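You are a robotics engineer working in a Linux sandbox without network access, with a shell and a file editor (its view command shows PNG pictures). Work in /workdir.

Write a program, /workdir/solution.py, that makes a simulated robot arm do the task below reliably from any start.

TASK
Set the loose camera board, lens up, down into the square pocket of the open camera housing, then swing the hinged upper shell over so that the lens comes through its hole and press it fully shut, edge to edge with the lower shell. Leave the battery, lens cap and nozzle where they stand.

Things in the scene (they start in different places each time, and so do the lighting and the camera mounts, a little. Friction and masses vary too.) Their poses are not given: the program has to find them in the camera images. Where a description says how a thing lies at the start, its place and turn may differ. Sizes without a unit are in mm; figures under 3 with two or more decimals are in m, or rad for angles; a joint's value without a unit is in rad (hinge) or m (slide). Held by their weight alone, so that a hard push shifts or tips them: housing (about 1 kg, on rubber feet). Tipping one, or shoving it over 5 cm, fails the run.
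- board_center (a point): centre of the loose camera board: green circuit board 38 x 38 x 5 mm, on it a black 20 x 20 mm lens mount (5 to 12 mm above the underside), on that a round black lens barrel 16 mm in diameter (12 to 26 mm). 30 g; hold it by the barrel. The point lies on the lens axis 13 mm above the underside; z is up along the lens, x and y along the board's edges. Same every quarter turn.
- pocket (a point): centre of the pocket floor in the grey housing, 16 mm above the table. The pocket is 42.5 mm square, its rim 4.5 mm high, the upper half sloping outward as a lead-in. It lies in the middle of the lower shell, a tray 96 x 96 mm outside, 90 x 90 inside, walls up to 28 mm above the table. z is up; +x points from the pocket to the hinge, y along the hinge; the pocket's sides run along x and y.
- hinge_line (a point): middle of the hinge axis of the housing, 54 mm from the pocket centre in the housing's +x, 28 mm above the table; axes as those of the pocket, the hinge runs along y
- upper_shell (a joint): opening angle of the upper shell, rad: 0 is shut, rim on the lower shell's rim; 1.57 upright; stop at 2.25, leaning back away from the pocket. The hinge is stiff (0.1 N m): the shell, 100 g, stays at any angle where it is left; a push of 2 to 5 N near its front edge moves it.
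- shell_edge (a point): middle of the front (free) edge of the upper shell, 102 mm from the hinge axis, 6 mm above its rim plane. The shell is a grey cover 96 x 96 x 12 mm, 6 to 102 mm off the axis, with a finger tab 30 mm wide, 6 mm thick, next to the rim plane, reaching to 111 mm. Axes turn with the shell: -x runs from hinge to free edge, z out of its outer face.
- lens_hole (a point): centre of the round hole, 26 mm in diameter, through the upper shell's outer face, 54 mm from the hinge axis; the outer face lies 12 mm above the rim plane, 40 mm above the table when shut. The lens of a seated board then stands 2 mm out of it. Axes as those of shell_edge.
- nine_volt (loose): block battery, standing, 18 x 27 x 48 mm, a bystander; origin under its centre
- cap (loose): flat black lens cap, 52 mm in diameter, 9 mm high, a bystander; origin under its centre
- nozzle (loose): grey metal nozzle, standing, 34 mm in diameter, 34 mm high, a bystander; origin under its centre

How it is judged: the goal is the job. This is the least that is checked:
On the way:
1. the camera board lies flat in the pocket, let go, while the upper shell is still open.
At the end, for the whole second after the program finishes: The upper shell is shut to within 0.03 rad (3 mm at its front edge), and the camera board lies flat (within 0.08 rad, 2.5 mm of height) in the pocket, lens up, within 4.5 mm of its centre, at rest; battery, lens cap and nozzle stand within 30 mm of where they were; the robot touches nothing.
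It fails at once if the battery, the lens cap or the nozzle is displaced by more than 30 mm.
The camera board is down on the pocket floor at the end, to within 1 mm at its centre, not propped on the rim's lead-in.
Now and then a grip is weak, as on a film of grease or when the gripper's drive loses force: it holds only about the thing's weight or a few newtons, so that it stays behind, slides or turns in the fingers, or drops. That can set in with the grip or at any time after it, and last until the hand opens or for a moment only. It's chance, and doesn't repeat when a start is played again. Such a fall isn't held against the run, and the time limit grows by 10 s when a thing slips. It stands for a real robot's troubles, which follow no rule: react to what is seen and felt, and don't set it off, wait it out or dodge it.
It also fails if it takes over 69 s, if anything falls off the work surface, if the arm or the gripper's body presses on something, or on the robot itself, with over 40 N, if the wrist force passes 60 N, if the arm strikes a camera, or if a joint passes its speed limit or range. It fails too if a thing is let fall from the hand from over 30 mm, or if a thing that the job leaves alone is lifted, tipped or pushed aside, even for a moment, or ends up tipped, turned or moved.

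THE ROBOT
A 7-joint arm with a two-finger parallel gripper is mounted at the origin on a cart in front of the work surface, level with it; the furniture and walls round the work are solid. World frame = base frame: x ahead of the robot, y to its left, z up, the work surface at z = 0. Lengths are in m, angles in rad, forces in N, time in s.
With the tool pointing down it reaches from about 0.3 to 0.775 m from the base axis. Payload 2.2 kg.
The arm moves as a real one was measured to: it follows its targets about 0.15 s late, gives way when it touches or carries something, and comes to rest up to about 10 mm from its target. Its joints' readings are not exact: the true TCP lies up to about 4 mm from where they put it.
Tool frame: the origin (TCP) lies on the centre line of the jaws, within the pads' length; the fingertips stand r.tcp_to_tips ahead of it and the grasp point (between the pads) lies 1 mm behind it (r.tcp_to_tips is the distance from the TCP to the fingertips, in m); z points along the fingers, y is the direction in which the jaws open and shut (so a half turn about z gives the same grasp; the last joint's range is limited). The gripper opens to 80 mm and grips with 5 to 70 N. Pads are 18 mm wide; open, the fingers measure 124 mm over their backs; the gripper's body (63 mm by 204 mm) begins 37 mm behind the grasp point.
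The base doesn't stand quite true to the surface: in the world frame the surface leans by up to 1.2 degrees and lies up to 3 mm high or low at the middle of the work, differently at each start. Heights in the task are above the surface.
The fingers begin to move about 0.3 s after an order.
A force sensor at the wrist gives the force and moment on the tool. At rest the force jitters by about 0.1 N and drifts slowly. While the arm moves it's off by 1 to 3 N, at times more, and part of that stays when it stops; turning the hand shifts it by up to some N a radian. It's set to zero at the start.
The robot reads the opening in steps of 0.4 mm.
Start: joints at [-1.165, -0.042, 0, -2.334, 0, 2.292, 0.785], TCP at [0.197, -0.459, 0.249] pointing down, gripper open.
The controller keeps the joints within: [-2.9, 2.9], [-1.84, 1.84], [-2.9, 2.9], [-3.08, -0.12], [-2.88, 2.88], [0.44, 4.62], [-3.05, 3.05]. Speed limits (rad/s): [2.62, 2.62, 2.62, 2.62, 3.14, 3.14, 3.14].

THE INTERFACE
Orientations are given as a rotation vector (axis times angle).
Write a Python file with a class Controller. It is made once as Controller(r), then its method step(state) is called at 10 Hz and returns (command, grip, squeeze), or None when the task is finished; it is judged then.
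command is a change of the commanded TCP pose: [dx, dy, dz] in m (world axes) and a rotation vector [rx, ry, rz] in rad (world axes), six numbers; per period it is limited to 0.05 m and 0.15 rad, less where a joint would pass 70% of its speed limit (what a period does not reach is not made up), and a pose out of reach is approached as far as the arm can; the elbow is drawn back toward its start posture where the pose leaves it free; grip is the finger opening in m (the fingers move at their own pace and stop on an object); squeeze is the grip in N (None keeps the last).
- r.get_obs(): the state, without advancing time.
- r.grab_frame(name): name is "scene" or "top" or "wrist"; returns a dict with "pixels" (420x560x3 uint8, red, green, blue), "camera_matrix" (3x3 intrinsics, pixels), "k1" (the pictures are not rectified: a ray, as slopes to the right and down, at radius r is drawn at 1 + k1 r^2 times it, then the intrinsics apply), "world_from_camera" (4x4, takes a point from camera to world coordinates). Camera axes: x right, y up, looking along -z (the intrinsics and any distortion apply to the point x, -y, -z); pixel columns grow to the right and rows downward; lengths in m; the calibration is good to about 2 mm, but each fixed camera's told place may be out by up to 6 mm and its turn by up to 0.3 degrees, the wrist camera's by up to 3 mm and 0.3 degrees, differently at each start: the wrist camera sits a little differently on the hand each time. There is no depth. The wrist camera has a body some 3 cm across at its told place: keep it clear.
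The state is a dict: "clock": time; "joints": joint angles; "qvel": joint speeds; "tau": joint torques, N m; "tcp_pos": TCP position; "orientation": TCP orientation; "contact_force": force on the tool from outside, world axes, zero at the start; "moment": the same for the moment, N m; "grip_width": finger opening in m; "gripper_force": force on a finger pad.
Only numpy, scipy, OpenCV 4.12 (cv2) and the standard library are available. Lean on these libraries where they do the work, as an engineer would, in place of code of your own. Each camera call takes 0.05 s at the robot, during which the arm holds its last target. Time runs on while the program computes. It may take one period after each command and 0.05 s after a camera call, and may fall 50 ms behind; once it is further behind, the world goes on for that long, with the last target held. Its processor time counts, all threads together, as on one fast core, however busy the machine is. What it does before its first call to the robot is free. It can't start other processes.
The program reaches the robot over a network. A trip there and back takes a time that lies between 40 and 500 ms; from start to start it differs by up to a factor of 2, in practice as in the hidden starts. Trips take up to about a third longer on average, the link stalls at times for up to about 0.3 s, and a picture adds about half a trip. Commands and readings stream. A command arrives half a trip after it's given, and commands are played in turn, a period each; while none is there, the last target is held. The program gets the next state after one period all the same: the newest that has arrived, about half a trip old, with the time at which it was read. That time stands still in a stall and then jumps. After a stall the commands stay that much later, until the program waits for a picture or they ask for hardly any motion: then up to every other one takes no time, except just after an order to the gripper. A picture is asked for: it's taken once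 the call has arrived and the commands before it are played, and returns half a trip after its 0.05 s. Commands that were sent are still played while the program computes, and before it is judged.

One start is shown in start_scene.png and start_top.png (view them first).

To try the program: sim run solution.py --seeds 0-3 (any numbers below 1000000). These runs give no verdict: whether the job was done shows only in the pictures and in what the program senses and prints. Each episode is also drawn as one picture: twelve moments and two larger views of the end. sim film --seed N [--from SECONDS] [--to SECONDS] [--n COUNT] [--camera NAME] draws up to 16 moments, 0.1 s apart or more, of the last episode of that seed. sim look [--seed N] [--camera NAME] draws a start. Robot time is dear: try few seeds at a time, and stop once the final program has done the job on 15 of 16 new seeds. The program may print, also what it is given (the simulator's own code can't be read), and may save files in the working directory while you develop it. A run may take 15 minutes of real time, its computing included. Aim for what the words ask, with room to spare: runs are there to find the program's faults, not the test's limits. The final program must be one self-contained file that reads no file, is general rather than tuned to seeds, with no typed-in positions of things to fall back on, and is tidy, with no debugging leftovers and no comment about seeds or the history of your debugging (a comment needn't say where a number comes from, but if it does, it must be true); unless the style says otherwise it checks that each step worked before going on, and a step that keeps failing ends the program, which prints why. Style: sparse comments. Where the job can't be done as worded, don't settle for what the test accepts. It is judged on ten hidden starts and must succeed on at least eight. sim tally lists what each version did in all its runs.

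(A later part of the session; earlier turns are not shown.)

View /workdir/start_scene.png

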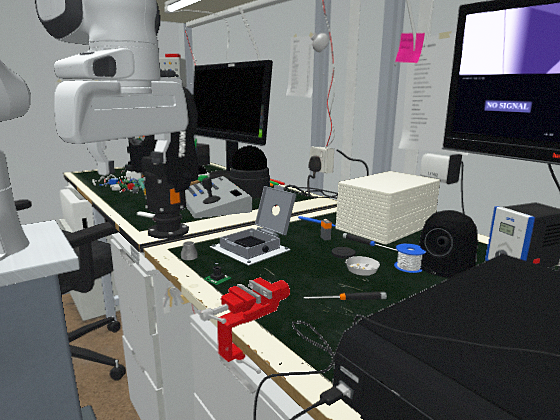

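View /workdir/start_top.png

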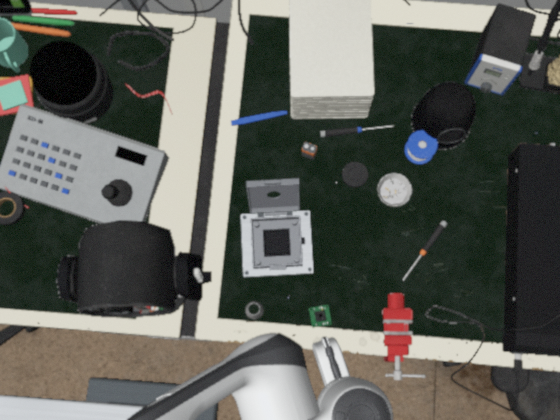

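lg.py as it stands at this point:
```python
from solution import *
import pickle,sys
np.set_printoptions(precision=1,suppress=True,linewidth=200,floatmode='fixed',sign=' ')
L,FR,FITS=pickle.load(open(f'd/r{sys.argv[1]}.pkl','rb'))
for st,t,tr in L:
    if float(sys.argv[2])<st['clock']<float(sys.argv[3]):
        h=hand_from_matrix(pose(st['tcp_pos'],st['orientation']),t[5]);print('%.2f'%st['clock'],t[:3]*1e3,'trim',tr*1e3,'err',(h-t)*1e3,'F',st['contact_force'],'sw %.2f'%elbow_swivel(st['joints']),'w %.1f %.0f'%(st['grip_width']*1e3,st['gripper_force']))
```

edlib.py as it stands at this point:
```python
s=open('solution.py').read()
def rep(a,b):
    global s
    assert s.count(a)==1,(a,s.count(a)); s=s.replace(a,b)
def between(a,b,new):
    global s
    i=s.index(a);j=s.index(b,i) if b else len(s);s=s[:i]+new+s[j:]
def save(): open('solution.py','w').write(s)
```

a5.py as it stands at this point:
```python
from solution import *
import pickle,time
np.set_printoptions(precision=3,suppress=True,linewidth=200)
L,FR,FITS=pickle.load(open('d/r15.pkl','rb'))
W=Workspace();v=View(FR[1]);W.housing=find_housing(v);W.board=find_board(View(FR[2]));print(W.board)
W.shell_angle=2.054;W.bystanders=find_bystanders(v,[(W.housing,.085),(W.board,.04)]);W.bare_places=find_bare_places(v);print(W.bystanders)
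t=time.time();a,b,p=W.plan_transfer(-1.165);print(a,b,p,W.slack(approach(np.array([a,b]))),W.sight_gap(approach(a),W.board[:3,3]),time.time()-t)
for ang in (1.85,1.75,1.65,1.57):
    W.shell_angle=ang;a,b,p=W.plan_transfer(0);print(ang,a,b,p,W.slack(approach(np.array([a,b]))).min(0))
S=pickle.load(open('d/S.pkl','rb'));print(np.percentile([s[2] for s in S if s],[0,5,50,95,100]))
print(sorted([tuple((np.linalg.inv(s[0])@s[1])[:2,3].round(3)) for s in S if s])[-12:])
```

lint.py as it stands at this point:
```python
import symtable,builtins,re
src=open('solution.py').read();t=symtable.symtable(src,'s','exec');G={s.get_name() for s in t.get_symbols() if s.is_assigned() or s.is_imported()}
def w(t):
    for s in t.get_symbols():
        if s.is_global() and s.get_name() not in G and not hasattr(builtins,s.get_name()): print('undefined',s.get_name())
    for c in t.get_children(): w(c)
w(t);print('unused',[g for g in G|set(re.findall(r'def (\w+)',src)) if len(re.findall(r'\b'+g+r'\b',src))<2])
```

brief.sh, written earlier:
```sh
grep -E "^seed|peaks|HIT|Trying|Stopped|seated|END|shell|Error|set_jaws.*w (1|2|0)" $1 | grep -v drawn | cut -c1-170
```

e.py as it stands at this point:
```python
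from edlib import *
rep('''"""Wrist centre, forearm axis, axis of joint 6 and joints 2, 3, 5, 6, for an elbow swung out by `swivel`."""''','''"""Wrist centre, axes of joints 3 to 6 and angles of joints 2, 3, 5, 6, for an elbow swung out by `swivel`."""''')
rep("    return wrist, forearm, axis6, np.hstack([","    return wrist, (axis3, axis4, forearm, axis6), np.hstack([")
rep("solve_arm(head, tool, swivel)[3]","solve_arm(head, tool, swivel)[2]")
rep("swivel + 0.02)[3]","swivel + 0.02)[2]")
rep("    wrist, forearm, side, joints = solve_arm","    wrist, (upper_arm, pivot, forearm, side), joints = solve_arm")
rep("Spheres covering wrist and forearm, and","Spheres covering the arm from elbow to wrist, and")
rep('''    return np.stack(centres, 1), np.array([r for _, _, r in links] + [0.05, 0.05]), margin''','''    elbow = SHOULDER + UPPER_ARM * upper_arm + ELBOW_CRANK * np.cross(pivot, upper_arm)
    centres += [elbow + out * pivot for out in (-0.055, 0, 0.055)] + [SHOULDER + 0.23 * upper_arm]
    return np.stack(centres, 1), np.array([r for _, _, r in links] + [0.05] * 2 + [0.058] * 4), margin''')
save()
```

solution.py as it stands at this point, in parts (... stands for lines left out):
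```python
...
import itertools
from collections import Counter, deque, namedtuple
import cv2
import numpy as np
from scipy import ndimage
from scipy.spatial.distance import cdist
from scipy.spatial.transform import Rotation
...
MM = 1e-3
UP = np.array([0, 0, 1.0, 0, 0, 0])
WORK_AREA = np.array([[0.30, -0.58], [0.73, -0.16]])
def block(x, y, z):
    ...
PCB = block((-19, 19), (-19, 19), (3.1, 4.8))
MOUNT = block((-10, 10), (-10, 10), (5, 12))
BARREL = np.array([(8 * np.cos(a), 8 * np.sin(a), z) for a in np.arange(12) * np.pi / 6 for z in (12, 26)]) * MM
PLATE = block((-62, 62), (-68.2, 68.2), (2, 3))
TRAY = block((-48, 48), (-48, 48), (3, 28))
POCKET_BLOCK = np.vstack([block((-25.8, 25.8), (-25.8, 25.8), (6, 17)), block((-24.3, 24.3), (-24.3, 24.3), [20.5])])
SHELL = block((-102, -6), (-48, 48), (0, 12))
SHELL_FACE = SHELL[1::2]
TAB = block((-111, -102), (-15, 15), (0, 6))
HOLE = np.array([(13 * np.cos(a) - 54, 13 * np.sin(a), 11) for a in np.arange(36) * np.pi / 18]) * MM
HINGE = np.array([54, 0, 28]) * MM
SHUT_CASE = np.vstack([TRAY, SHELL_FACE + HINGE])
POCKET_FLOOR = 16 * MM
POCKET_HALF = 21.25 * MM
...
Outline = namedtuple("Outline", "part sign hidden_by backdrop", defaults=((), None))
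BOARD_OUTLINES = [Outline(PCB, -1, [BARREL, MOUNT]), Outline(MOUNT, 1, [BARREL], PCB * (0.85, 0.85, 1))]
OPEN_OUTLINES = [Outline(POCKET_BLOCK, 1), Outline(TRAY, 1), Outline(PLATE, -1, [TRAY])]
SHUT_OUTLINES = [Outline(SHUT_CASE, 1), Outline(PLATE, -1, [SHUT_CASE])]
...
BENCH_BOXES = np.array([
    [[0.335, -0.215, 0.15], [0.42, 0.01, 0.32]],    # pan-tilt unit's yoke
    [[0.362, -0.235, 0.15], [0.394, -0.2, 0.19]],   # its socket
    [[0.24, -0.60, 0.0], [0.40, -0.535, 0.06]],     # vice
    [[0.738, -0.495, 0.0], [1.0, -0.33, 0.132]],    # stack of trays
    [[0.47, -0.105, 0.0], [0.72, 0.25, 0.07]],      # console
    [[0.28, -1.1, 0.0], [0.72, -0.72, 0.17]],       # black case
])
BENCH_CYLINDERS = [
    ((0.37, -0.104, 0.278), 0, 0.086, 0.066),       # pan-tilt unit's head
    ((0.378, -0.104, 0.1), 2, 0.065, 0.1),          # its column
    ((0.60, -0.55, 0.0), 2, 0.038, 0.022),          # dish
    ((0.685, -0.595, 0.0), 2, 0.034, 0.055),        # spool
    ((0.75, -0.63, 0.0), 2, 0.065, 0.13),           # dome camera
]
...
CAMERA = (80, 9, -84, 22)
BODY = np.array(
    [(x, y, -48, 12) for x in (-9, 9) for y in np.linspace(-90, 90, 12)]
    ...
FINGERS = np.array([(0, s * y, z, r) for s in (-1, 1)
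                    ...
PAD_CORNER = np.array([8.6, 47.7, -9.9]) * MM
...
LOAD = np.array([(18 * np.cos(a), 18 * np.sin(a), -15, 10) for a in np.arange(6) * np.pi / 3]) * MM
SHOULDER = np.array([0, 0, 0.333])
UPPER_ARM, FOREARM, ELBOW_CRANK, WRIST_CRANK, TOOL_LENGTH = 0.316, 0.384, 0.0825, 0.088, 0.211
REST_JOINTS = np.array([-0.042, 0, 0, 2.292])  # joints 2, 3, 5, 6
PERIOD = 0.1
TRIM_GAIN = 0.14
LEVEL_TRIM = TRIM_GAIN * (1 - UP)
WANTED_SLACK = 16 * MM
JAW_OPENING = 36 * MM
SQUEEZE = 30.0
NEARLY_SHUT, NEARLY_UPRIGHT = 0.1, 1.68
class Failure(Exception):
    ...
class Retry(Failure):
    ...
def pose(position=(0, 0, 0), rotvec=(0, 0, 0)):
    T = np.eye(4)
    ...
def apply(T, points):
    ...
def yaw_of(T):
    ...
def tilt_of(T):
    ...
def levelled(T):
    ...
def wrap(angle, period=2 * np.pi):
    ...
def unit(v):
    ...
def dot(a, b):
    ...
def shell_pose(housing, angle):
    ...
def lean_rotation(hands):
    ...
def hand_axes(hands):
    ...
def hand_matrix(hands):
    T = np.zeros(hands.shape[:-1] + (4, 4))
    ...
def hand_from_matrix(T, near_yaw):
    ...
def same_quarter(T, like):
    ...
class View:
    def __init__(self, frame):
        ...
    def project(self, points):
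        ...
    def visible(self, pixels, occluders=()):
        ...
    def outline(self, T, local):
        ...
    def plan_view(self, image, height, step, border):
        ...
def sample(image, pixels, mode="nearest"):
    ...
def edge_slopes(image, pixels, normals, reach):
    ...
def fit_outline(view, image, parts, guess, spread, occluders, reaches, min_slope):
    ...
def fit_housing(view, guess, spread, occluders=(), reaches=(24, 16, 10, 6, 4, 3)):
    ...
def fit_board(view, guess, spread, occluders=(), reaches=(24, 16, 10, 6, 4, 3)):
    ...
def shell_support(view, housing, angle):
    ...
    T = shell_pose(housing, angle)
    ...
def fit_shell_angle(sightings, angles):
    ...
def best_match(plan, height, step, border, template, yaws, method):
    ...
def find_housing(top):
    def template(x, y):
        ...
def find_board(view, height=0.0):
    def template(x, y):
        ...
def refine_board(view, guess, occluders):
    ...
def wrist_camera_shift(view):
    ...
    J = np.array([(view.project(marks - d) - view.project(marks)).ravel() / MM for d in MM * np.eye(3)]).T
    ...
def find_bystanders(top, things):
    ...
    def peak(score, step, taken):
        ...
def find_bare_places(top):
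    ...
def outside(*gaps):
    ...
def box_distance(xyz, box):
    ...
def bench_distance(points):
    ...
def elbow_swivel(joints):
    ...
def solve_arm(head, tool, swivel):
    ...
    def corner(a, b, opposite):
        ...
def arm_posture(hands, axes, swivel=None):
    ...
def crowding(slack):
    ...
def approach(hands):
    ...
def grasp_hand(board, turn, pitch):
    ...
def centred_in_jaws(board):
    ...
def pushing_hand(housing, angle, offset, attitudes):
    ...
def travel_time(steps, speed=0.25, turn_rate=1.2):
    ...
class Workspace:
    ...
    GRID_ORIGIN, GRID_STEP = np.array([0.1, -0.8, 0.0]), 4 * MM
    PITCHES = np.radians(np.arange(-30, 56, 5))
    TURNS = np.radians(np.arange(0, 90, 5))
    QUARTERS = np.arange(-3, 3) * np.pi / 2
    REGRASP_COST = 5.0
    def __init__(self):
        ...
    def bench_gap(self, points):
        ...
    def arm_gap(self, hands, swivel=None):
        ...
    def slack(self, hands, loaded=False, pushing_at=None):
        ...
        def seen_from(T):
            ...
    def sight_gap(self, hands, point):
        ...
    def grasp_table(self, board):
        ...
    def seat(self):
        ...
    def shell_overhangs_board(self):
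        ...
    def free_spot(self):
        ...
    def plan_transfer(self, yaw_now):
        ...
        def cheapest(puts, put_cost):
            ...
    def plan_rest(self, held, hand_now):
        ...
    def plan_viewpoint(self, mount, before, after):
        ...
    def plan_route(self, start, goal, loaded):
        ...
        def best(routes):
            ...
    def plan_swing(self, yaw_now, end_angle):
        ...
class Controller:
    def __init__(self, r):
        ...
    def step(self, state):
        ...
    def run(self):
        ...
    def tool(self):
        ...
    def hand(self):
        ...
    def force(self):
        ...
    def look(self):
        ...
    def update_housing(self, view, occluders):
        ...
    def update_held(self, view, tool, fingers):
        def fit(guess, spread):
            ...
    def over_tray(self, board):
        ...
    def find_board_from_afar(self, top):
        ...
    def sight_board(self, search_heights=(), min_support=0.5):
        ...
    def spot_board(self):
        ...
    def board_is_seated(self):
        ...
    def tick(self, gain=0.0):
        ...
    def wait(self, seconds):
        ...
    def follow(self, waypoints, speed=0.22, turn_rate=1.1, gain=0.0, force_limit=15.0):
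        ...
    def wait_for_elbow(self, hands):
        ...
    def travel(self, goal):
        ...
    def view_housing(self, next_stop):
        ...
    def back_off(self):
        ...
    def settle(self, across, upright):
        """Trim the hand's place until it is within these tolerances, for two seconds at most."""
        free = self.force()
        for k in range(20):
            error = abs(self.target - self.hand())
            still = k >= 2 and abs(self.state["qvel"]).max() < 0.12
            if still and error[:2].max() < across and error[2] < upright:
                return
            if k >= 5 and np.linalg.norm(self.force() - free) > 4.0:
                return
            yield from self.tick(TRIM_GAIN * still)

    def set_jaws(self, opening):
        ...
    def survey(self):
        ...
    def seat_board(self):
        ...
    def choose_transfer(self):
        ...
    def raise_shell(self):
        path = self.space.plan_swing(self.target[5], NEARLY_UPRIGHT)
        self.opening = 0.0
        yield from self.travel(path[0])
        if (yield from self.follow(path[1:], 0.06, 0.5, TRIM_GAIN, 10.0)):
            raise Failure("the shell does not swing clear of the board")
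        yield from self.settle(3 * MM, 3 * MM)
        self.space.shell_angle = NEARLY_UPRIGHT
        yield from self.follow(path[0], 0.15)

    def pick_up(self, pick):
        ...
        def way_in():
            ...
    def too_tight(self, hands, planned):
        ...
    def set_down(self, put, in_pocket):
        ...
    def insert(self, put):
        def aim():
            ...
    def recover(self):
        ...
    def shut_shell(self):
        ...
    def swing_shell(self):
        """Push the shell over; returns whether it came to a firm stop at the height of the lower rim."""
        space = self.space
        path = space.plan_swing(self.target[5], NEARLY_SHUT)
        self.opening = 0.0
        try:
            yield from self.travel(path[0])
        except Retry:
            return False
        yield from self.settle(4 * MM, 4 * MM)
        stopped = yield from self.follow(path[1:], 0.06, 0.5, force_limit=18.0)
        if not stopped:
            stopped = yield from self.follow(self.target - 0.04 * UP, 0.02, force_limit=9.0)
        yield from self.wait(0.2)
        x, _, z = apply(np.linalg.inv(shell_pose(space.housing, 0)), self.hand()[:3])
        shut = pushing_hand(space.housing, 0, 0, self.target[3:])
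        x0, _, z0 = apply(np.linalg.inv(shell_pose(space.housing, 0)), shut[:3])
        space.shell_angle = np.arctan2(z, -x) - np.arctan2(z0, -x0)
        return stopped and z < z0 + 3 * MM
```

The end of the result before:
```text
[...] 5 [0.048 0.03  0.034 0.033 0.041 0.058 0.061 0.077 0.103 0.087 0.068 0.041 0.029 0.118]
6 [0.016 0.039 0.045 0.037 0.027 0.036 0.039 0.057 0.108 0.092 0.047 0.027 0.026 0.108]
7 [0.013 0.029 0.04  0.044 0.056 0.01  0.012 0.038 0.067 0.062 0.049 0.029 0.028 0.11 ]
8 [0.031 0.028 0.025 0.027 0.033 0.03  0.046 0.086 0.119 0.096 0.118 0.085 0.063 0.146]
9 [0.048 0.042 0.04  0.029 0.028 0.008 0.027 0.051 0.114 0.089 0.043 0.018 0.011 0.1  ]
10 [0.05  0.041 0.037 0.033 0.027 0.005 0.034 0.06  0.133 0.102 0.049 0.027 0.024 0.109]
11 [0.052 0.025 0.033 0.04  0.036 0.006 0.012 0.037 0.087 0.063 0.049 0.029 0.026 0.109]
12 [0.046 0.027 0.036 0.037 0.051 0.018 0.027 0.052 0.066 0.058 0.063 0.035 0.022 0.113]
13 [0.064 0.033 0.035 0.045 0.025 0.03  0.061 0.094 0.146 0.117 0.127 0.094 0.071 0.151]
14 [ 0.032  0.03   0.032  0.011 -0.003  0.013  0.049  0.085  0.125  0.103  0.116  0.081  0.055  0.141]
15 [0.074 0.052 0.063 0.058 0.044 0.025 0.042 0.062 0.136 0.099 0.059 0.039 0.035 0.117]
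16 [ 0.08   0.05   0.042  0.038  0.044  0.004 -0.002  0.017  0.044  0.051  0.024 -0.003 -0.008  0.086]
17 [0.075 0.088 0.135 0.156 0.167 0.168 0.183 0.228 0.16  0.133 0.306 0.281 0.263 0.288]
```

```bash
cd /workdir; python3 - <<'E'
import pickle,numpy as np
np.set_printoptions(precision=1,suppress=True,linewidth=200)
for n in range(18):
    L=pickle.load(open(f'd/r{n}.pkl','rb'))[0];T=np.array([l[2] for l in L])*1e3;print(n,T.min(0),T.max(0))
E
python3 lg.py 16 10 15.2 | cut -c1-150; OMP_NUM_THREADS=1 python3 a4.py > a4.txt; grep -c REGRASP a4.txt; grep -E "slack \[ *-|slack \[[ 0-9.]* -|no |slack \[ *[0-2]\.|slack \[[ 0-9.]* [0-2]\.\]" a4.txt | cut -c1-220
```

View /workdir/pics/part_3_66.png

```text
0 [ -4.5  -4.2  -8.8 -38.9 -46.5 -74.8] [12.6  2.5  6.  44.7 19.8 45.3]
1 [  0.   -3.6  -4.7 -17.4 -22.5 -18.1] [6.9 0.  0.  3.9 0.  0. ]
2 [  0.   -5.8  -3.1  -7.7 -23.6 -13.3] [ 9.4  1.   0.6 14.1  0.  10. ]
3 [  0.   -2.5  -3.6  -4.3 -11.   -2.7] [4.6 0.1 0.  0.  0.  0.7]
4 [0. 0. 0. 0. 0. 0.] [0. 0. 0. 0. 0. 0.]
5 [ -1.1  -4.2  -4.   -9.8 -14.9 -17.1] [6.9 0.  1.9 0.  0.  7.8]
6 [ -1.   -5.2  -3.6 -16.9  -9.3  -1.2] [ 7.1  0.   0.8  4.7  1.6 12. ]
7 [ -0.3  -4.7  -2.9 -14.4 -11.6  -7.8] [3.9 1.1 0.6 0.  0.  0. ]
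8 [ -1.7  -4.8  -3.3 -12.6 -22.    0. ] [7.8 0.4 3.6 8.4 0.  2.1]
9 [ -0.4  -4.2 -13.1  -7.4 -12.7 -11.5] [6.3 0.  0.7 0.  0.  0. ]
10 [ -0.8  -6.4  -3.9  -9.9 -12.8  -4.8] [6.8 1.1 3.8 1.2 3.9 2.4]
11 [ -2.1  -5.8  -4.1  -8.7 -11.8 -12.9] [5.9 1.6 3.1 4.5 0.  2.6]
12 [ -2.   -6.6  -4.5 -17.5 -10.4 -13.7] [5.7 1.2 3.2 0.8 0.  1.6]
13 [ 0.  -5.7 -4.4 -9.3 -8.  -8.8] [ 5.2  0.   0.   0.   0.  10.1]
14 [ -0.8  -4.5  -4.6 -11.9 -11.  -16.5] [4.4 0.9 2.2 0.  0.  0. ]
15 [0. 0. 0. 0. 0. 0.] [0. 0. 0. 0. 0. 0.]
16 [ -3.4  -4.9  -5.1 -31.4  -5.   -5.8] [3.3 1.  2.4 0.  0.  0. ]
17 [0. 0. 0. 0. 0. 0.] [0. 0. 0. 0. 0. 0.]
10.07 [ 502.6 -295.0   39.0] trim [-0.6  0.1  0.5  0.0 -0.8  0.0] err [ 4.2 -1.0 -3.0  0.9 13.7  5.9] F [ 1.5  1.0  0.0] sw 0.01 w 35.9 0
10.18 [ 502.6 -295.0   39.0] trim [-1.1  0.3  0.8  0.0 -1.5  0.0] err [ 3.8 -0.9 -2.8  0.7 12.7  4.2] F [ 1.2  1.3  0.3] sw 0.00 w 35.9 0
10.28 [ 502.6 -295.0   39.0] trim [-1.6  0.4  1.2  0.0 -2.0  0.0] err [ 3.5 -1.0 -2.6  1.0 12.1  2.3] F [ 1.3  0.8 -0.2] sw -0.00 w 35.9 0
10.38 [ 502.6 -295.0   39.0] trim [-2.1  0.5  1.5  0.0 -2.5  0.0] err [ 3.3 -1.0 -2.5  1.0 11.6  0.9] F [ 1.5  1.1  0.1] sw -0.01 w 35.9 0
10.47 [ 502.6 -295.0   39.0] trim [-2.5  0.7  1.9  0.0 -3.0  0.0] err [ 2.9 -1.0 -2.3  1.0 11.3  0.3] F [ 1.4  1.0 -0.1] sw -0.01 w 35.9 0
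10.57 [ 502.6 -295.0   39.0] trim [-2.8  0.8  2.1  0.0 -3.4  0.0] err [ 2.5 -0.8 -1.9  1.1 11.0  0.1] F [ 1.1  1.1 -0.2] sw -0.01 w 35.9 0
10.68 [ 502.6 -295.0   39.0] trim [-3.1  0.9  2.4  0.0 -3.8  0.0] err [ 2.0 -0.6 -1.5  1.2 10.7 -0.0] F [ 1.0  1.0 -0.1] sw -0.01 w 35.9 0
10.77 [ 502.6 -295.0   38.8] trim [-3.3  0.9  2.4  0.0 -4.1  0.0] err [ 1.6 -0.5 -0.9  1.2 10.4 -0.1] F [ 1.2  1.1 -0.2] sw -0.02 w 35.9 0
11.11 [ 502.6 -295.0   37.9] trim [-3.4  1.0  2.4  0.0 -4.4  0.0] err [ 0.3 -0.1  1.0  0.9  9.5 -0.3] F [ 1.2  1.3  0.2] sw -0.02 w 35.9 0
11.21 [ 502.6 -295.1   36.3] trim [-3.4  1.0  2.4  0.0 -4.6  0.0] err [ 0.2 -0.1  2.7  0.6  9.5 -0.3] F [ 1.1  1.1  0.3] sw -0.02 w 35.9 0
11.30 [ 502.6 -295.1   34.0] trim [-3.4  1.0  2.4  0.0 -4.7  0.0] err [ 0.1 -0.1  4.9  0.4  9.3 -0.5] F [ 1.2  1.3  0.2] sw -0.03 w 35.9 0
11.41 [ 502.6 -295.1   31.6] trim [-3.4  1.0  2.4  0.0 -4.9  0.0] err [ 0.0 -0.0  7.2 -0.0  8.9 -0.8] F [ 1.6  1.1  0.5] sw -0.03 w 35.9 0
11.51 [ 502.7 -295.2   29.4] trim [-3.4  1.0  2.4  0.0 -5.0  0.0] err [-0.1  0.1  9.0 -0.4  8.8 -1.2] F [ 1.5  1.0  0.8] sw -0.03 w 35.9 0
11.61 [ 502.7 -295.2   27.9] trim [-3.4  1.0  2.4  0.0 -5.0  0.0] err [-0.4  0.6  9.5 -0.4  8.3 -1.4] F [ 0.9  1.5  1.0] sw -0.03 w 35.9 0
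11.71 [ 502.7 -295.2   27.1] trim [-3.3  0.8  2.4  0.0 -5.0  0.0] err [-0.7  1.0  8.9 -0.6  7.5 -1.3] F [ 1.5  1.2  0.9] sw -0.03 w 35.9 0
11.81 [ 502.7 -295.2   26.9] trim [-3.1  0.7  2.4  0.0 -5.0  0.0] err [-1.1  1.3  7.8 -0.9  6.4 -1.2] F [ 1.4  1.8  0.9] sw -0.03 w 35.9 0
11.91 [ 502.7 -295.2   26.9] trim [-3.1  0.7  2.4  0.0 -5.0  0.0] err [-1.3  1.5  6.6 -1.1  5.4 -1.3] F [ 1.5  1.9  1.5] sw -0.03 w 35.9 0
12.01 [ 502.7 -295.2   26.9] trim [-3.1  0.7  2.4  0.0 -5.0  0.0] err [-1.5  1.6  6.0 -1.1  4.7 -1.4] F [ 2.0  1.3  1.2] sw -0.04 w 35.9 0
12.11 [ 502.7 -295.2   26.9] trim [-2.9  0.4  1.8  0.0 -5.0  0.0] err [-1.5  1.6  5.8 -1.0  4.2 -1.6] F [ 1.5  1.6  1.1] sw -0.04 w 35.9 0
12.21 [ 502.7 -295.2   26.9] trim [-2.7  0.2  1.2  0.0 -5.0  0.0] err [-1.5  1.6  5.8 -0.8  4.0 -1.7] F [ 1.5  2.0  1.3] sw -0.04 w 35.9 0
12.31 [ 502.7 -295.2   26.9] trim [-2.5 -0.0  0.7  0.0 -5.0  0.0] err [-1.5  1.6  5.8 -0.6  3.8 -1.8] F [ 1.6  1.9  1.1] sw -0.04 w 35.9 0
12.41 [ 502.7 -295.2   26.9] trim [-2.3 -0.2  0.1  0.0 -5.0  0.0] err [-1.4  1.6  5.8 -0.5  3.7 -1.9] F [ 1.4  1.8  1.4] sw -0.04 w 35.9 0
12.51 [ 502.7 -295.2   26.9] trim [-2.1 -0.5 -0.4  0.0 -5.0  0.0] err [-1.4  1.6  5.7 -0.4  3.4 -2.0] F [ 1.6  2.0  1.4] sw -0.04 w 35.9 0
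12.61 [ 502.7 -295.2   26.9] trim [-1.9 -0.7 -1.0  0.0 -5.0  0.0] err [-1.4  1.6  5.6 -0.2  3.0 -2.1] F [ 1.6  2.2  1.4] sw -0.04 w 35.9 0
12.71 [ 502.7 -295.2   26.9] trim [-1.7 -0.9 -1.6  0.0 -5.0  0.0] err [-1.4  1.5  5.5 -0.0  2.6 -2.3] F [ 1.7  1.8  1.9] sw -0.04 w 35.9 0
12.81 [ 502.7 -295.2   26.9] trim [-1.5 -1.1 -2.1  0.0 -5.0  0.0] err [-1.5  1.4  5.0 -0.0  2.3 -2.3] F [ 1.6  2.2  1.3] sw -0.04 w 35.9 0
12.91 [ 502.7 -295.2   26.9] trim [-1.3 -1.3 -2.7  0.0 -5.0  0.0] err [-1.6  1.3  4.4 -0.1  2.1 -2.1] F [ 1.9  2.1  1.2] sw -0.04 w 35.9 0
13.01 [ 502.7 -295.2   26.9] trim [-1.1 -1.4 -3.2  0.0 -5.0  0.0] err [-1.6  1.2  3.8 -0.4  2.0 -1.9] F [ 1.7  1.7  1.6] sw -0.04 w 35.9 0
13.11 [ 502.7 -295.2   26.9] trim [-0.9 -1.6 -3.7  0.0 -5.0  0.0] err [-1.7  1.1  3.4 -0.6  1.9 -1.9] F [ 1.6  2.3  1.4] sw -0.05 w 35.9 0
13.21 [ 502.7 -295.2   26.9] trim [-0.6 -1.7 -4.1  0.0 -5.0  0.0] err [-1.8  1.0  2.7 -0.5  1.6 -1.6] F [ 1.8  2.0  1.8] sw -0.05 w 35.9 0
13.30 [ 502.7 -295.2   26.9] trim [-0.3 -1.9 -4.4  0.0 -5.0  0.0] err [-1.8  1.0  2.2 -0.6  1.5 -1.4] F [ 1.9  2.4  1.5] sw -0.05 w 35.9 0
13.41 [ 502.7 -295.2   26.9] trim [-0.1 -2.0 -4.6  0.0 -5.0  0.0] err [-1.9  0.9  1.7 -0.9  1.4 -1.4] F [ 1.7  1.8  1.1] sw -0.05 w 35.9 0
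13.51 [ 502.7 -295.2   26.9] trim [ 0.2 -2.1 -4.8  0.0 -5.0  0.0] err [-1.9  0.9  1.3 -0.9  1.3 -1.4] F [ 1.7  2.1  1.6] sw -0.05 w 35.9 0
13.61 [ 502.7 -295.2   26.9] trim [ 0.5 -2.3 -4.9  0.0 -5.0  0.0] err [-2.0  0.9  1.0 -0.9  1.2 -1.3] F [ 2.1  1.9  1.3] sw -0.05 w 35.9 0
13.71 [ 502.7 -295.2   26.9] trim [ 0.7 -2.4 -5.0  0.0 -5.0  0.0] err [-2.0  0.9  0.8 -0.9  1.2 -1.4] F [ 1.5  2.0  1.2] sw -0.05 w 35.9 0
13.81 [ 502.7 -295.2   26.9] trim [ 1.0 -2.5 -5.1  0.0 -5.0  0.0] err [-1.9  0.8  0.5 -0.6  1.0 -1.9] F [ 1.5  2.0  0.9] sw -0.05 w 35.9 0
13.90 [ 502.7 -295.2   26.9] trim [ 1.0 -2.5 -5.1  0.0 -5.0  0.0] err [-1.9  0.7  0.2 -0.2  0.8 -2.4] F [ 1.3  2.2  1.1] sw -0.05 w 35.9 0
14.01 [ 502.7 -295.2   26.9] trim [ 1.0 -2.5 -5.1  0.0 -5.0  0.0] err [-1.8  0.4 -0.1  0.2  0.5 -3.1] F [ 1.0  2.0  0.9] sw -0.05 w 35.9 0
14.11 [ 502.7 -295.2   26.9] trim [ 1.0 -2.5 -5.1  0.0 -5.0  0.0] err [-1.6  0.2 -0.5  0.5  0.1 -3.6] F [ 0.7  1.9  1.2] sw -0.05 w 35.9 0
14.21 [ 502.7 -295.2   26.9] trim [ 1.0 -2.5 -5.1  0.0 -5.0  0.0] err [-1.6  0.0 -0.7  0.8 -0.2 -4.2] F [ 0.6  2.0  1.2] sw -0.05 w 35.9 0
14.31 [ 502.7 -295.2   26.9] trim [ 1.0 -2.5 -5.1  0.0 -5.0  0.0] err [-1.5 -0.0 -0.8  0.9 -0.3 -4.4] F [ 0.7  2.1  1.1] sw -0.05 w 35.9 0
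14.41 [ 502.7 -295.2   26.9] trim [ 1.0 -2.5 -5.1  0.0 -5.0  0.0] err [-1.5 -0.1 -0.8  1.0 -0.4 -4.5] F [ 0.4  2.1  0.7] sw -0.05 w 32.1 0
14.51 [ 502.7 -295.2   26.9] trim [ 1.0 -2.5 -5.1  0.0 -5.0  0.0] err [-1.5 -0.1 -0.8  1.1 -0.4 -4.5] F [ 0.6  2.3  0.9] sw -0.05 w 22.7 0
14.60 [ 502.7 -295.2   26.9] trim [ 1.0 -2.5 -5.1  0.0 -5.0  0.0] err [-1.4 -0.2 -0.7  0.8 -0.6 -4.4] F [ 0.5  1.9  0.5] sw -0.05 w 15.1 32
14.71 [ 502.7 -295.2   26.9] trim [ 1.0 -2.5 -5.1  0.0 -5.0  0.0] err [-1.4 -0.2 -0.7  1.0 -0.7 -4.6] F [ 0.5  2.0  0.9] sw -0.05 w 15.1 32
14.81 [ 502.7 -295.2   26.9] trim [ 1.0 -2.5 -5.1  0.0 -5.0  0.0] err [-1.4 -0.3 -0.7  1.0 -0.9 -4.3] F [ 0.0  2.1  2.0] sw -0.05 w 15.9 3
14.91 [ 502.7 -295.2   26.9] trim [ 1.0 -2.5 -5.1  0.0 -5.0  0.0] err [-1.3 -0.3 -0.6  1.5 -1.3 -4.6] F [-0.1  2.2  2.3] sw -0.05 w 15.9 1
15.01 [ 502.7 -295.2   27.8] trim [ 1.0 -2.5 -5.1  0.0 -5.0  0.0] err [-1.3 -0.3 -1.5  1.6 -1.4 -4.6] F [ 0.1  2.0  2.1] sw -0.05 w 15.9 1
15.11 [ 503.0 -295.3   30.3] trim [ 1.0 -2.5 -5.1  0.0 -5.0  0.0] err [-1.6 -0.2 -4.0  1.6 -1.4 -4.7] F [ 0.2  2.1  1.9] sw -0.05 w 15.9 1
15
1 lid 1.82 0.00 pitch 15  yaw [-1.92 -2.75] slack [-3. 16.] close [-0.12  0.38 -2.44] [ 0.    0.   -2.44] 15 16 routes 4/2.0s/z0.31 4/1.3s/z0.17 15/1.0s/z0.17 cpu [0.17 0.25 0.27 0.39]
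4 lid 1.95 0.00 pitch 20  yaw [2.09 2.41] slack [20.  2.] close [ 0.16 -0.12  2.84] [0.32 0.24 2.84] 20 8 routes 48/2.7s/z0.25 16/1.2s/z0.10 16/0.9s/z0.16 cpu [0.2  0.3  0.25 0.3 ]
19 lid 2.07 0.00 pitch 25 ('REGRASP', array([ 0.51, -0.53])) yaw [2.62 0.96] slack [ 1. 17.] close [ 0.32  0.24 -0.31] [ 0.32  0.24 -0.31] 14 14 routes 12/3.4s/z0.27 12/1.9s/z0.16 13/1.1s/z0.12 cpu [0.17 0.18 0.23 0.3 ]
22 lid 1.97 0.00 pitch 15  yaw [-1.13 -2.16] slack [0. 6.] close [-0.16  0.12 -0.29] [ 0.1   0.32 -0.29] 13 7 routes 14/2.2s/z0.25 14/1.2s/z0.16 13/1.9s/z0.16 cpu [0.2  0.23 0.28 0.32]
28 lid 2.03 0.00 pitch 20  yaw [0.   2.37] slack [9. 2.] close [ 0.16 -0.12  2.8 ] [0.47 0.34 2.8 ] 18 7 routes 21/1.2s/z0.25 2/2.2s/z0.10 17/0.9s/z0.16 cpu [0.17 0.31 0.25 0.3 ]
59 lid 2.07 0.00 pitch 20 ('REGRASP', array([ 0.51, -0.5 ])) yaw [2.88 1.4 ] slack [ 2. 16.] close [0.16 0.12 2.67] [0.32 0.24 2.67] 13 10 routes 14/3.6s/z0.27 14/2.2s/z0.17 13/1.4s/z0.15 cpu [0.19 0.21 0.25 0.3 ]
60 lid 1.89 0.00 pitch 30  yaw [0.52 1.21] slack [ 0. 15.] close [0.12 0.38 0.73] [0.4  0.   0.73] 19 12 routes 18/2.6s/z0.33 18/1.4s/z0.17 16/1.1s/z0.16 cpu [0.23 0.24 0.24 0.31]
66 no board
67 lid 2.09 0.00 pitch 30  yaw [2.36 0.64] slack [-3. 22.] close [ 0.32  0.24 -0.15] [ 0.32  0.24 -0.15] 22 13 routes 12/3.0s/z0.27 12/2.0s/z0.10 19/1.2s/z0.15 cpu [0.15 0.22 0.25 0.3 ]
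115 lid 1.94 0.00 pitch 25  yaw [2.09 0.92] slack [ 1. 21.] close [-0.12  0.38  0.61] [0.   0.   0.61] 19 13 routes 13/2.7s/z0.27 13/1.2s/z0.14 16/1.1s/z0.16 cpu [0.18 0.22 0.26 0.32]
124 lid 1.91 0.00 pitch 20  yaw [1.75 0.95] slack [ 1. 15.] close [0.12 0.38 0.56] [0.16 0.12 0.56] 19 13 routes 13/2.7s/z0.27 13/1.3s/z0.19 16/1.0s/z0.16 cpu [0.17 0.21 0.26 0.31]
134 lid 1.91 0.00 pitch 20  yaw [1.92 0.8 ] slack [ 0. 20.] close [-0.12  0.38  0.58] [0.16 0.12 0.58] 17 13 routes 13/2.6s/z0.27 13/1.5s/z0.16 17/1.0s/z0.16 cpu [0.2  0.16 0.23 0.28]
147 lid 1.83 0.00 pitch 20  yaw [1.13 0.73] slack [ 1. 19.] close [0.06 0.19 0.42] [0.33 0.   0.42] 19 11 routes 12/3.1s/z0.30 12/1.1s/z0.15 18/1.0s/z0.17 cpu [0.22 0.19 0.23 0.31]
```

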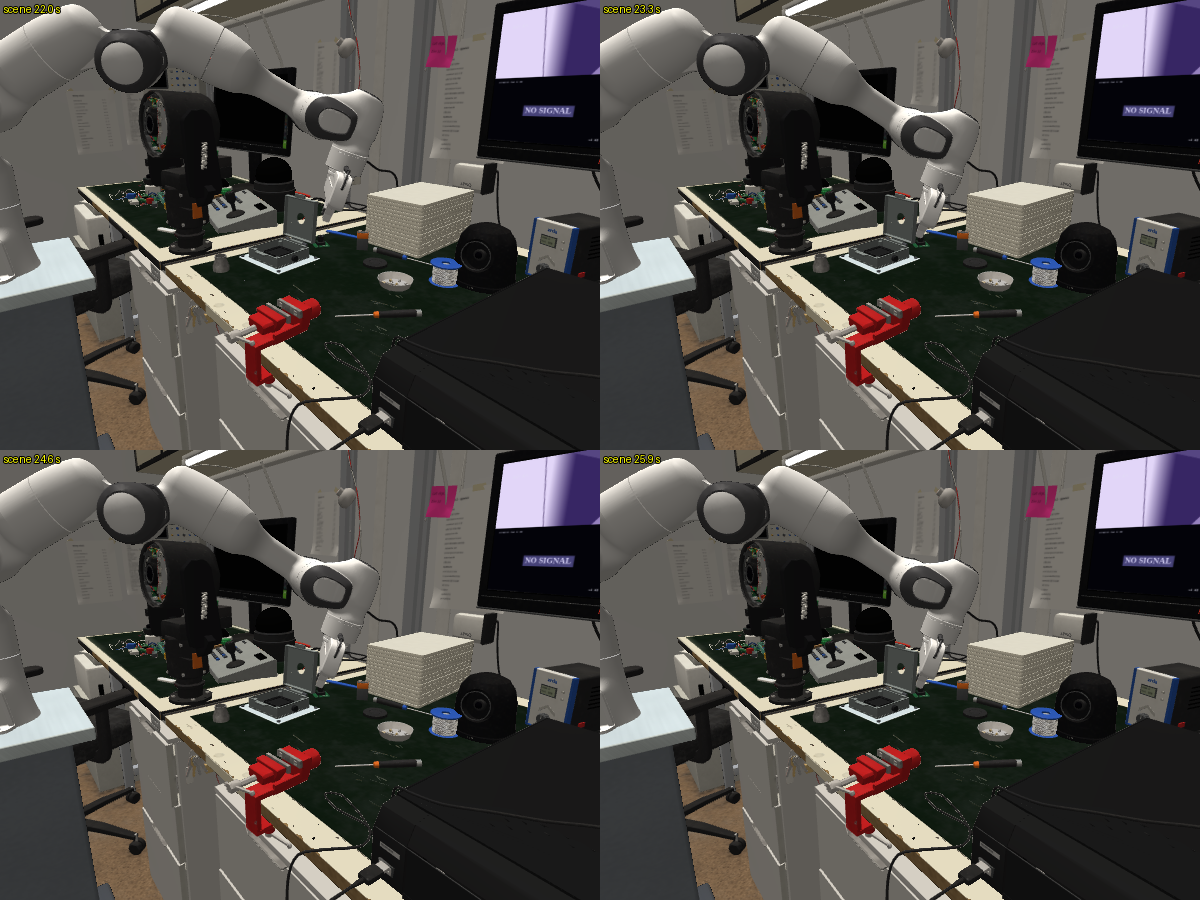

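```bash
cd /workdir; cat > e.py <<'E'
from edlib import *
rep("[0.058] * 4","[0.056] * 4")
save()
E
python3 e.py; sed -i '/^for ang/,$d' a5.py; cat >> a5.py <<'E'
W.housing=pose((.503,-.3065,0),(0,0,.09));W.board=pose((.632,-.288,0),(0,0,-.403));W.bystanders[:,:2]+=(.006,-.001)
for ang in (2.06,1.85,1.68,1.57):
    W.shell_angle=ang;a,b,p=W.plan_transfer(0);print(ang,a,b,p,W.slack(approach(np.array([a,b]))).min(0),W.arm_gap(a[None]))
E
OMP_NUM_THREADS=1 python3 a5.py; python3 lg.py 9 0 70 | awk '{print}' | grep -n -E "trim \[[^]]*-1[0-3]\.[0-9] " | head -0; python3 - <<'E'
import pickle,numpy as np
L=pickle.load(open('/workdir/d/r9.pkl','rb'))[0];T=np.array([l[2] for l in L]);print(L[T[:,2].argmin()][0]['clock'])
E
```

```text
[[ 0.819  0.574  0.     0.614]
 [-0.574  0.819 -0.    -0.312]
 [-0.     0.     1.     0.   ]
 [ 0.     0.     0.     1.   ]]
[[ 0.686 -0.368  0.02   0.05 ]
 [ 0.361 -0.286  0.019  0.034]]
[ 0.614 -0.312  0.024 -0.023  0.261  0.087] [ 0.524 -0.452  0.024  0.201  0.168 -0.873] False [[-0.002  0.025]
 [-0.001  0.02 ]
 [-0.003  0.016]] [0.056 0.056 0.056] 0.22557497024536133
2.06 [ 0.632 -0.288  0.024  0.009  0.174 -0.054] [ 0.524 -0.452  0.024  0.015  0.174 -0.087] False [-0.002  0.018] [0.002]
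1.85 [ 0.632 -0.288  0.024  0.009  0.174 -0.054] [ 0.492 -0.452  0.024  0.015  0.174 -0.087] False [-0.001  0.019] [0.002]
1.68 [ 0.632 -0.288  0.024  0.082  0.154 -0.49 ] [ 0.492 -0.452  0.024  0.087  0.151 -0.524] False [-0.     0.019] [0.005]
1.57 [ 0.632 -0.288  0.024  0.143  0.219  2.564] [ 0.492 -0.452  0.024  0.15   0.214  2.531] False [0.003 0.02 ] [0.009]
11.1833
Traceback (most recent call last):
  File "/workdir/lg.py", line 7, in <module>
    h=hand_from_matrix(pose(st['tcp_pos'],st['orientation']),t[5]);print('%.2f'%st['clock'],t[:3]*1e3,'trim',tr*1e3,'err',(h-t)*1e3,'F',st['contact_force'],'sw %.2f'%elbow_swivel(st['joints']),'w %.1f %.0f'%(st['grip_width']*1e3,st['gripper_force']))
                                                                   ~~~~~^^^^^^^^^^^^^^^^^^^^^^^^^^^^^^^^^^^^^^^^^^^^^^^^^^^^^^^^^^^^^^^^^^^^^^^^^^^^^^^^^^^^^^^^^^^^^^^^^^^^^^^^^^^^^^^^^^^^^^^^^^^^^^^^^^^^^^^^^^^^^^^^^^^^^^^^^^^^^^^^^^^^^^^^^^^^^^^^^^
BrokenPipeError: [Errno 32] Broken pipe
```

```bash
cd /workdir; cat > e.py <<'E'
from edlib import *
rep('''                return
            yield from self.tick(TRIM_GAIN * still)''','''                return
            if self.trim[2] < -10 * MM:
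                self.trim[2] = 0
                raise Retry("something holds the arm back")
            yield from self.tick(TRIM_GAIN * still)''')
rep('''            yield from self.travel(path[0])
        except Retry:
            return False
        yield from self.settle(4 * MM, 4 * MM)
''','''            yield from self.travel(path[0])
            yield from self.settle(4 * MM, 4 * MM)
        except Retry:
            return False
''')
save()
E
python3 e.py; python3 lint.py; cat solution.py dbg_tail.py > dev.py; sim run dev.py --seeds 1,22,66 > o.txt; sh brief.sh o.txt; sed -n '/^seed 66/,$p' o.txt | grep -v "fit " | cut -c1-150
```

```text
unused ['Controller']
seed 1: ran (37.98 s, 1.38 s of it while the program computed)
  peaks (forces smoothed over 0.04 s; joint_speed as a share of its limit): {'wrist_N': 13.42, 'joint_speed': 0.4}
        shell 1.838 ratio 0.82
        shell 1.814 ratio 0.60
    15.9 set_jaws 0.9s  [ 504. -293.   25.] [  14.   -6. -112.] err [ 2.1  0.   2.5  1.4  4.4 10.9] F [-0.8  1.9  6.3] w 15.1
    23.7 follow 1.0s HIT [ 439. -432.   46.] [   6.  -14. -156.] err [-0.3  0.2 -0.2  8.2  7.8 -3. ] F [-3.6  2.   4.4] w 15.1
    33.5 follow 1.4s HIT [ 410. -442.   43.] [   0.    0. -139.] err [-1.6 -0.2  9.3 -1.3 27.3 -3.5] F [-3.9  1.8  9.2] w 0.4
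        shell 0.000 ratio 0.47
    The board is seated and the shell is shut.
    END 18 min arm gap (4, 14.3417) q7 2.79 shift [1.  1.6 0.6]
seed 22: ran (52.73 s, 1.72 s of it while the program computed)
  peaks (forces smoothed over 0.04 s; joint_speed as a share of its limit): {'wrist_N': 13.53, 'joint_speed': 0.43}
        shell 1.970 ratio 0.80
        shell 1.958 ratio 0.79
    12.4 set_jaws 0.9s  [ 621. -225.   21.] [ 13.   7. -62.] err [ 0.8 -0.2  0.8 -3.3  3.1 -8.1] F [-0.3 -0.3  1.3] w 15.1
    18.4 follow 1.3s HIT [ 412. -436.   21.] [ 13.   8. -60.] err [ 0.6  2.7  3.3  7.8  7.9 10.9] F [-0.6  0.2  3.8] w 15.1
    29.2 set_jaws 0.9s  [ 411. -442.   25.] [ 20.   4. 100.] err [ 0.1 -0.1  0.1  4.9  6.1 -6.4] F [0.8 0.5 0.8] w 15.1
    37.7 follow 1.3s HIT [ 527. -359.   36.] [ 13. -15.  41.] err [ 0.5 -0.2  3.8  7.3  0.2 -2.2] F [0.  0.5 4.6] w 15.1
    47.9 follow 1.4s HIT [ 497. -362.   40.] [  6.  18. -16.] err [  0.7   0.5  10.1  -5.9 -17.1 -13.2] F [-1.   0.8 11. ] w 0.4
        shell 0.015 ratio 0.84
    The board is seated and the shell is shut.
    END 19 min arm gap (-1, 10.375) q7 2.35 shift [ 1.4 -0.7 -0.9]
seed 66: ran (61.8 s, 2.26 s of it while the program computed)
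  peaks (forces smoothed over 0.04 s; joint_speed as a share of its limit): {'wrist_N': 11.98, 'joint_speed': 0.48}
        shell 2.066 ratio 0.87
        shell 2.066 ratio 0.78
    Trying again: the board lies otherwise than it seemed
    23.7 set_jaws 0.9s  [ 631. -288.   24.] [  5.   9. -28.] err [ 0.1  0.2  0.3  3.6  5.6 -5.4] F [-0.1 -0.4  0.4] w 15.1
    30.0 follow 1.6s HIT [ 492. -452.   16.] [  5.   9. -30.] err [-2.3  2.7  4.7  4.2 12.7 17.7] F [-0.7  0.1  4. ] w 15.9
    38.9 set_jaws 0.9s  [ 496. -442.   22.] [ 11. -28.  21.] err [ 0.8 -0.5  0.3  7.8  5.6  4.8] F [-0.4 -0.2  0.3] w 15.1
    47.4 follow 1.3s HIT [ 504. -307.   37.] [ 22. -21.  45.] err [ 0.4 -0.1  4.1  8.8  6.4  3.9] F [-1.4 -0.2  4.4] w 15.1
    57.1 follow 1.3s HIT [ 473. -310.   44.] [19. 13. 28.] err [ -0.9  -2.7   9.7 -14.2  19.6  -7.7] F [-0.9 -1.   9.1] w 0.4
        shell 0.015 ratio 0.83
    The board is seated and the shell is shut.
    END 20 min arm gap (5, 23.175) q7 2.57 shift [-0.1  2.  -0.9]
seed 66: ran (61.8 s, 2.26 s of it while the program computed)
  peaks (forces smoothed over 0.04 s; joint_speed as a share of its limit): {'wrist_N': 11.98, 'joint_speed': 0.48}
  printed:
    1.1 follow 1.1s  [ 102. -488.  248.] [  0.   0. -78.] err [ 8.7  2.7 -0.9  2.9 -3.1 17.5] F [-0.6 -0.4  0.4] w 80.1
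        shell 2.066 ratio 0.87
    4.2 follow 3.1s  [ 451. -335.  202.] [ 18. -26.  34.] err [ -17.3    1.7    4.1   -1.8   41.2 -100.9] F [-1.2 -2.  -0.2] w 35.9
        shell 2.066 ratio 0.78
    8.0 follow 3.5s  [ 651. -322.   95.] [  9.   7. 163.] err [ -6.3   5.3  13.8  21.5  -8.4 -32.2] F [ 0.9  1.3 -0.1] w 0.4
    9.5 follow 1.5s  [ 593. -327.  112.] [  9.   7. 163.] err [ 9.5 -1.6 -2.4 -7.1 18.   2.4] F [ 1.5 -1.3 -0.2] w 0.4
    9.8 settle 0.3s  [ 593. -327.  112.] [  9.   7. 163.] err [ 2.2  0.5  1.  -6.7 11.1  2.4] F [ 1.7 -1.3  0.1] w 0.4
    10.7 follow 0.9s  [ 651. -322.   95.] [  9.   7. 163.] err [-12.3   5.2   6.2 -16.  -24.9  24.6] F [0.2 0.6 0.5] w 0.4
    15.2 follow 4.5s  [ 630. -320.   80.] [  9.  12. -35.] err [-5.   3.7 10.7  6.9  7.1 12.8] F [ 0.9 -0.3  0.5] w 35.9
    16.0 settle 0.8s  [ 630. -320.   80.] [  9.  12. -35.] err [-4.   2.6  2.9  4.5  4.2 10.6] F [ 0.  -0.3 -0.4] w 35.9
    Trying again: the board lies otherwise than it seemed
    16.9 set_jaws 0.9s  [ 630. -320.   80.] [  9.  12. -35.] err [-2.7  1.6  2.6  3.4  2.6  9.2] F [-0.1 -0.2  0. ] w 35.9
    18.5 follow 1.6s  [ 638. -290.   79.] [  5.   9. -28.] err [ -1.9   0.9   6.1  20.7  17.6 -29.9] F [-1.5  0.  -1.2] w 35.9
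    18.7 settle 0.2s  [ 638. -290.   79.] [  5.   9. -28.] err [ -1.8   0.4   0.3  14.3  10.5 -22.9] F [ 0.1 -0.1  0.1] w 35.9
    20.0 follow 1.3s  [ 631. -288.   36.] [  5.   9. -28.] err [ -2.1   0.4   5.8  10.6  12.8 -20.6] F [-0.1 -0.6 -0.5] w 35.9
    21.0 settle 1.0s  [ 631. -288.   36.] [  5.   9. -28.] err [ -1.5   0.7   1.5   7.    9.7 -12.3] F [-0.3 -0.2 -0. ] w 35.9
    22.1 follow 1.1s  [ 631. -288.   24.] [  5.   9. -28.] err [-2.2  1.2  2.1  5.2  8.8 -5.6] F [-0.1 -0.2  0.4] w 35.9
    22.8 settle 0.7s  [ 631. -288.   24.] [  5.   9. -28.] err [-0.5  0.4  0.7  3.9  6.2 -5.4] F [-0.4 -0.2 -0. ] w 35.9
    23.7 set_jaws 0.9s  [ 631. -288.   24.] [  5.   9. -28.] err [ 0.1  0.2  0.3  3.6  5.6 -5.4] F [-0.1 -0.4  0.4] w 15.1
    24.9 follow 1.2s  [ 638. -292.   81.] [  5.   9. -28.] err [  8.8  -3.   -9.   -9.4 -25.2  -4.3] F [-0.7 -0.3  0.3] w 15.9
    27.0 follow 2.1s  [ 499. -456.   80.] [  5.   9. -30.] err [ -3.8  10.   10.1 -48.8 -32.2  70.7] F [-0.8 -1.9 -2. ] w 15.9
    27.3 settle 0.3s  [ 499. -456.   80.] [  5.   9. -30.] err [ -0.1  -1.5  -2.8 -27.3 -10.   28.7] F [-0.  -0.2 -0.9] w 15.9
    28.4 follow 1.1s  [ 492. -452.   36.] [  5.   9. -30.] err [-1.7  1.1  3.6 -0.9 20.4 21.4] F [ 0.3  1.  -0.6] w 15.9
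    30.0 follow 1.6s HIT [ 492. -452.   16.] [  5.   9. -30.] err [-2.3  2.7  4.7  4.2 12.7 17.7] F [-0.7  0.1  4. ] w 15.9
    31.0 set_jaws 1.0s  [ 492. -452.   16.] [  5.   9. -30.] err [-1.8  1.7  4.8  4.6  9.7 15.9] F [-0.5 -0.8  2.7] w 35.9
    32.1 follow 1.1s  [ 497. -454.   77.] [  5.   9. -29.] err [  5.2  -2.5 -10.6 -12.5 -21.3   1.5] F [-0.3 -0.6  0. ] w 35.9
    34.0 follow 1.7s  [ 474. -449.   74.] [ 11. -28.  21.] err [  -1.6   -2.3   -1.2    0.3  101.2 -101.7] F [-1.4  0.3 -0.8] w 35.9
    34.4 settle 0.4s  [ 474. -449.   74.] [ 11. -28.  21.] err [-1.7  0.6  0.2 11.2 27.5  2.2] F [-0.5 -0.  -0.1] w 35.9
    35.7 follow 1.3s  [ 496. -442.   35.] [ 11. -28.  21.] err [-6.4  5.1  6.3 19.6 15.2  5.6] F [-0.6 -0.3  0. ] w 35.9
    36.7 settle 1.0s  [ 496. -442.   35.] [ 11. -28.  21.] err [-1.4  1.6  1.5 12.6 10.4  5.2] F [-0.9 -0.5 -0. ] w 35.9
    37.8 follow 1.1s  [ 496. -442.   22.] [ 11. -28.  21.] err [-0.4  0.5  2.1  9.2  8.5  5.5] F [-0.2 -0.1 -0.1] w 35.9
    38.0 settle 0.2s  [ 496. -442.   22.] [ 11. -28.  21.] err [ 0.2 -0.   0.3  8.7  7.3  5.3] F [-0.6 -0.5  0.2] w 35.9
    38.9 set_jaws 0.9s  [ 496. -442.   22.] [ 11. -28.  21.] err [ 0.8 -0.5  0.3  7.8  5.6  4.8] F [-0.4 -0.2  0.3] w 15.1
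    40.1 follow 1.2s  [ 475. -450.   73.] [ 11. -28.  21.] err [ 11.4 -10.4 -10.  -31.6  -8.   -5.9] F [-1.5  0.  -0.6] w 15.1
    41.2 follow 1.1s  [ 487. -323.   93.] [ 22. -21.  45.] err [ 11.1 -16.8  -9.8 -28.7  17.8 -31.7] F [ 1.4  1.  -2. ] w 15.1
    42.4 settle 1.1s  [ 487. -323.   93.] [ 22. -21.  45.] err [ 3.2 -2.  -3.3 -4.1 -3.6 -4.1] F [-0.6 -0.9 -0.6] w 15.1
    43.7 follow 1.3s  [ 503. -307.   53.] [ 22. -21.  45.] err [-9.7  4.8  9.6  8.8 15.6  3. ] F [ 0.1  0.2 -0.6] w 15.1
    45.0 settle 1.3s  [ 503. -307.   53.] [ 22. -21.  45.] err [-2.9  0.6  2.   4.5  8.   1.6] F [-0.1 -0.7 -0.6] w 15.1
    45.9 follow 0.9s  [ 504. -307.   48.] [ 22. -21.  45.] err [-0.9  0.5  2.2  8.2  9.3  3. ] F [-0.3 -0.9 -0.4] w 15.1
    46.1 settle 0.2s  [ 504. -307.   48.] [ 22. -21.  45.] err [-0.3  0.3  0.8  8.8  8.8  2.5] F [-0.1 -0.7 -0.5] w 15.1
    47.4 follow 1.3s HIT [ 504. -307.   37.] [ 22. -21.  45.] err [ 0.4 -0.1  4.1  8.8  6.4  3.9] F [-1.4 -0.2  4.4] w 15.1
    48.5 set_jaws 0.9s  [ 504. -307.   37.] [ 22. -21.  45.] err [ 0.6 -0.2  1.3  8.4  6.   2.9] F [-0.4 -0.6 -0.2] w 35.9
    49.6 follow 1.1s  [ 489. -324.   89.] [ 22. -20.  45.] err [ 12.9  -6.7 -11.2 -24.  -12.8   8.9] F [-0.7 -1.6  0.3] w 35.9
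    52.3 follow 2.5s  [ 618. -298.  113.] [ 4. 11. 28.] err [ -0.4   4.2   7.1  41.6 -70.1  36.4] F [-0.5 -0.2 -1.6] w 0.4
    52.5 settle 0.2s  [ 618. -298.  113.] [ 4. 11. 28.] err [  1.8   2.6  -3.2  17.6 -38.7  15. ] F [ 0.  -0.1 -0.4] w 0.4
    55.8 follow 3.3s  [ 473. -310.   60.] [19. 13. 28.] err [  2.   -2.9   5.  -18.   16.6  -6.9] F [ 0.7 -1.2  0.1] w 0.4
    57.1 follow 1.3s HIT [ 473. -310.   44.] [19. 13. 28.] err [ -0.9  -2.7   9.7 -14.2  19.6  -7.7] F [-0.9 -1.   9.1] w 0.4
    58.5 follow 1.2s  [ 483. -326.  107.] [18. 15. 27.] err [  5.2  -1.2  -8.4 -13.7 -25.9   2.1] F [-0.2 -1.   0.5] w 0.4
    59.5 follow 1.0s  [ 482. -331.  211.] [ 16. -16.  46.] err [  4.5  -6.   -8.8  16.2 110.1 -67.6] F [-1.6  0.2 -0.1] w 0.4
        shell 0.015 ratio 0.83
    The board is seated and the shell is shut.
    END 20 min arm gap (5, 23.175) q7 2.57 shift [-0.1  2.  -0.9]
seed 1 drawn, picture: /workdir/pics/film_28_1.png
seed 22 drawn, picture: /workdir/pics/film_28_22.png
seed 66 drawn, picture: /workdir/pics/film_28_66.png
3 run
```

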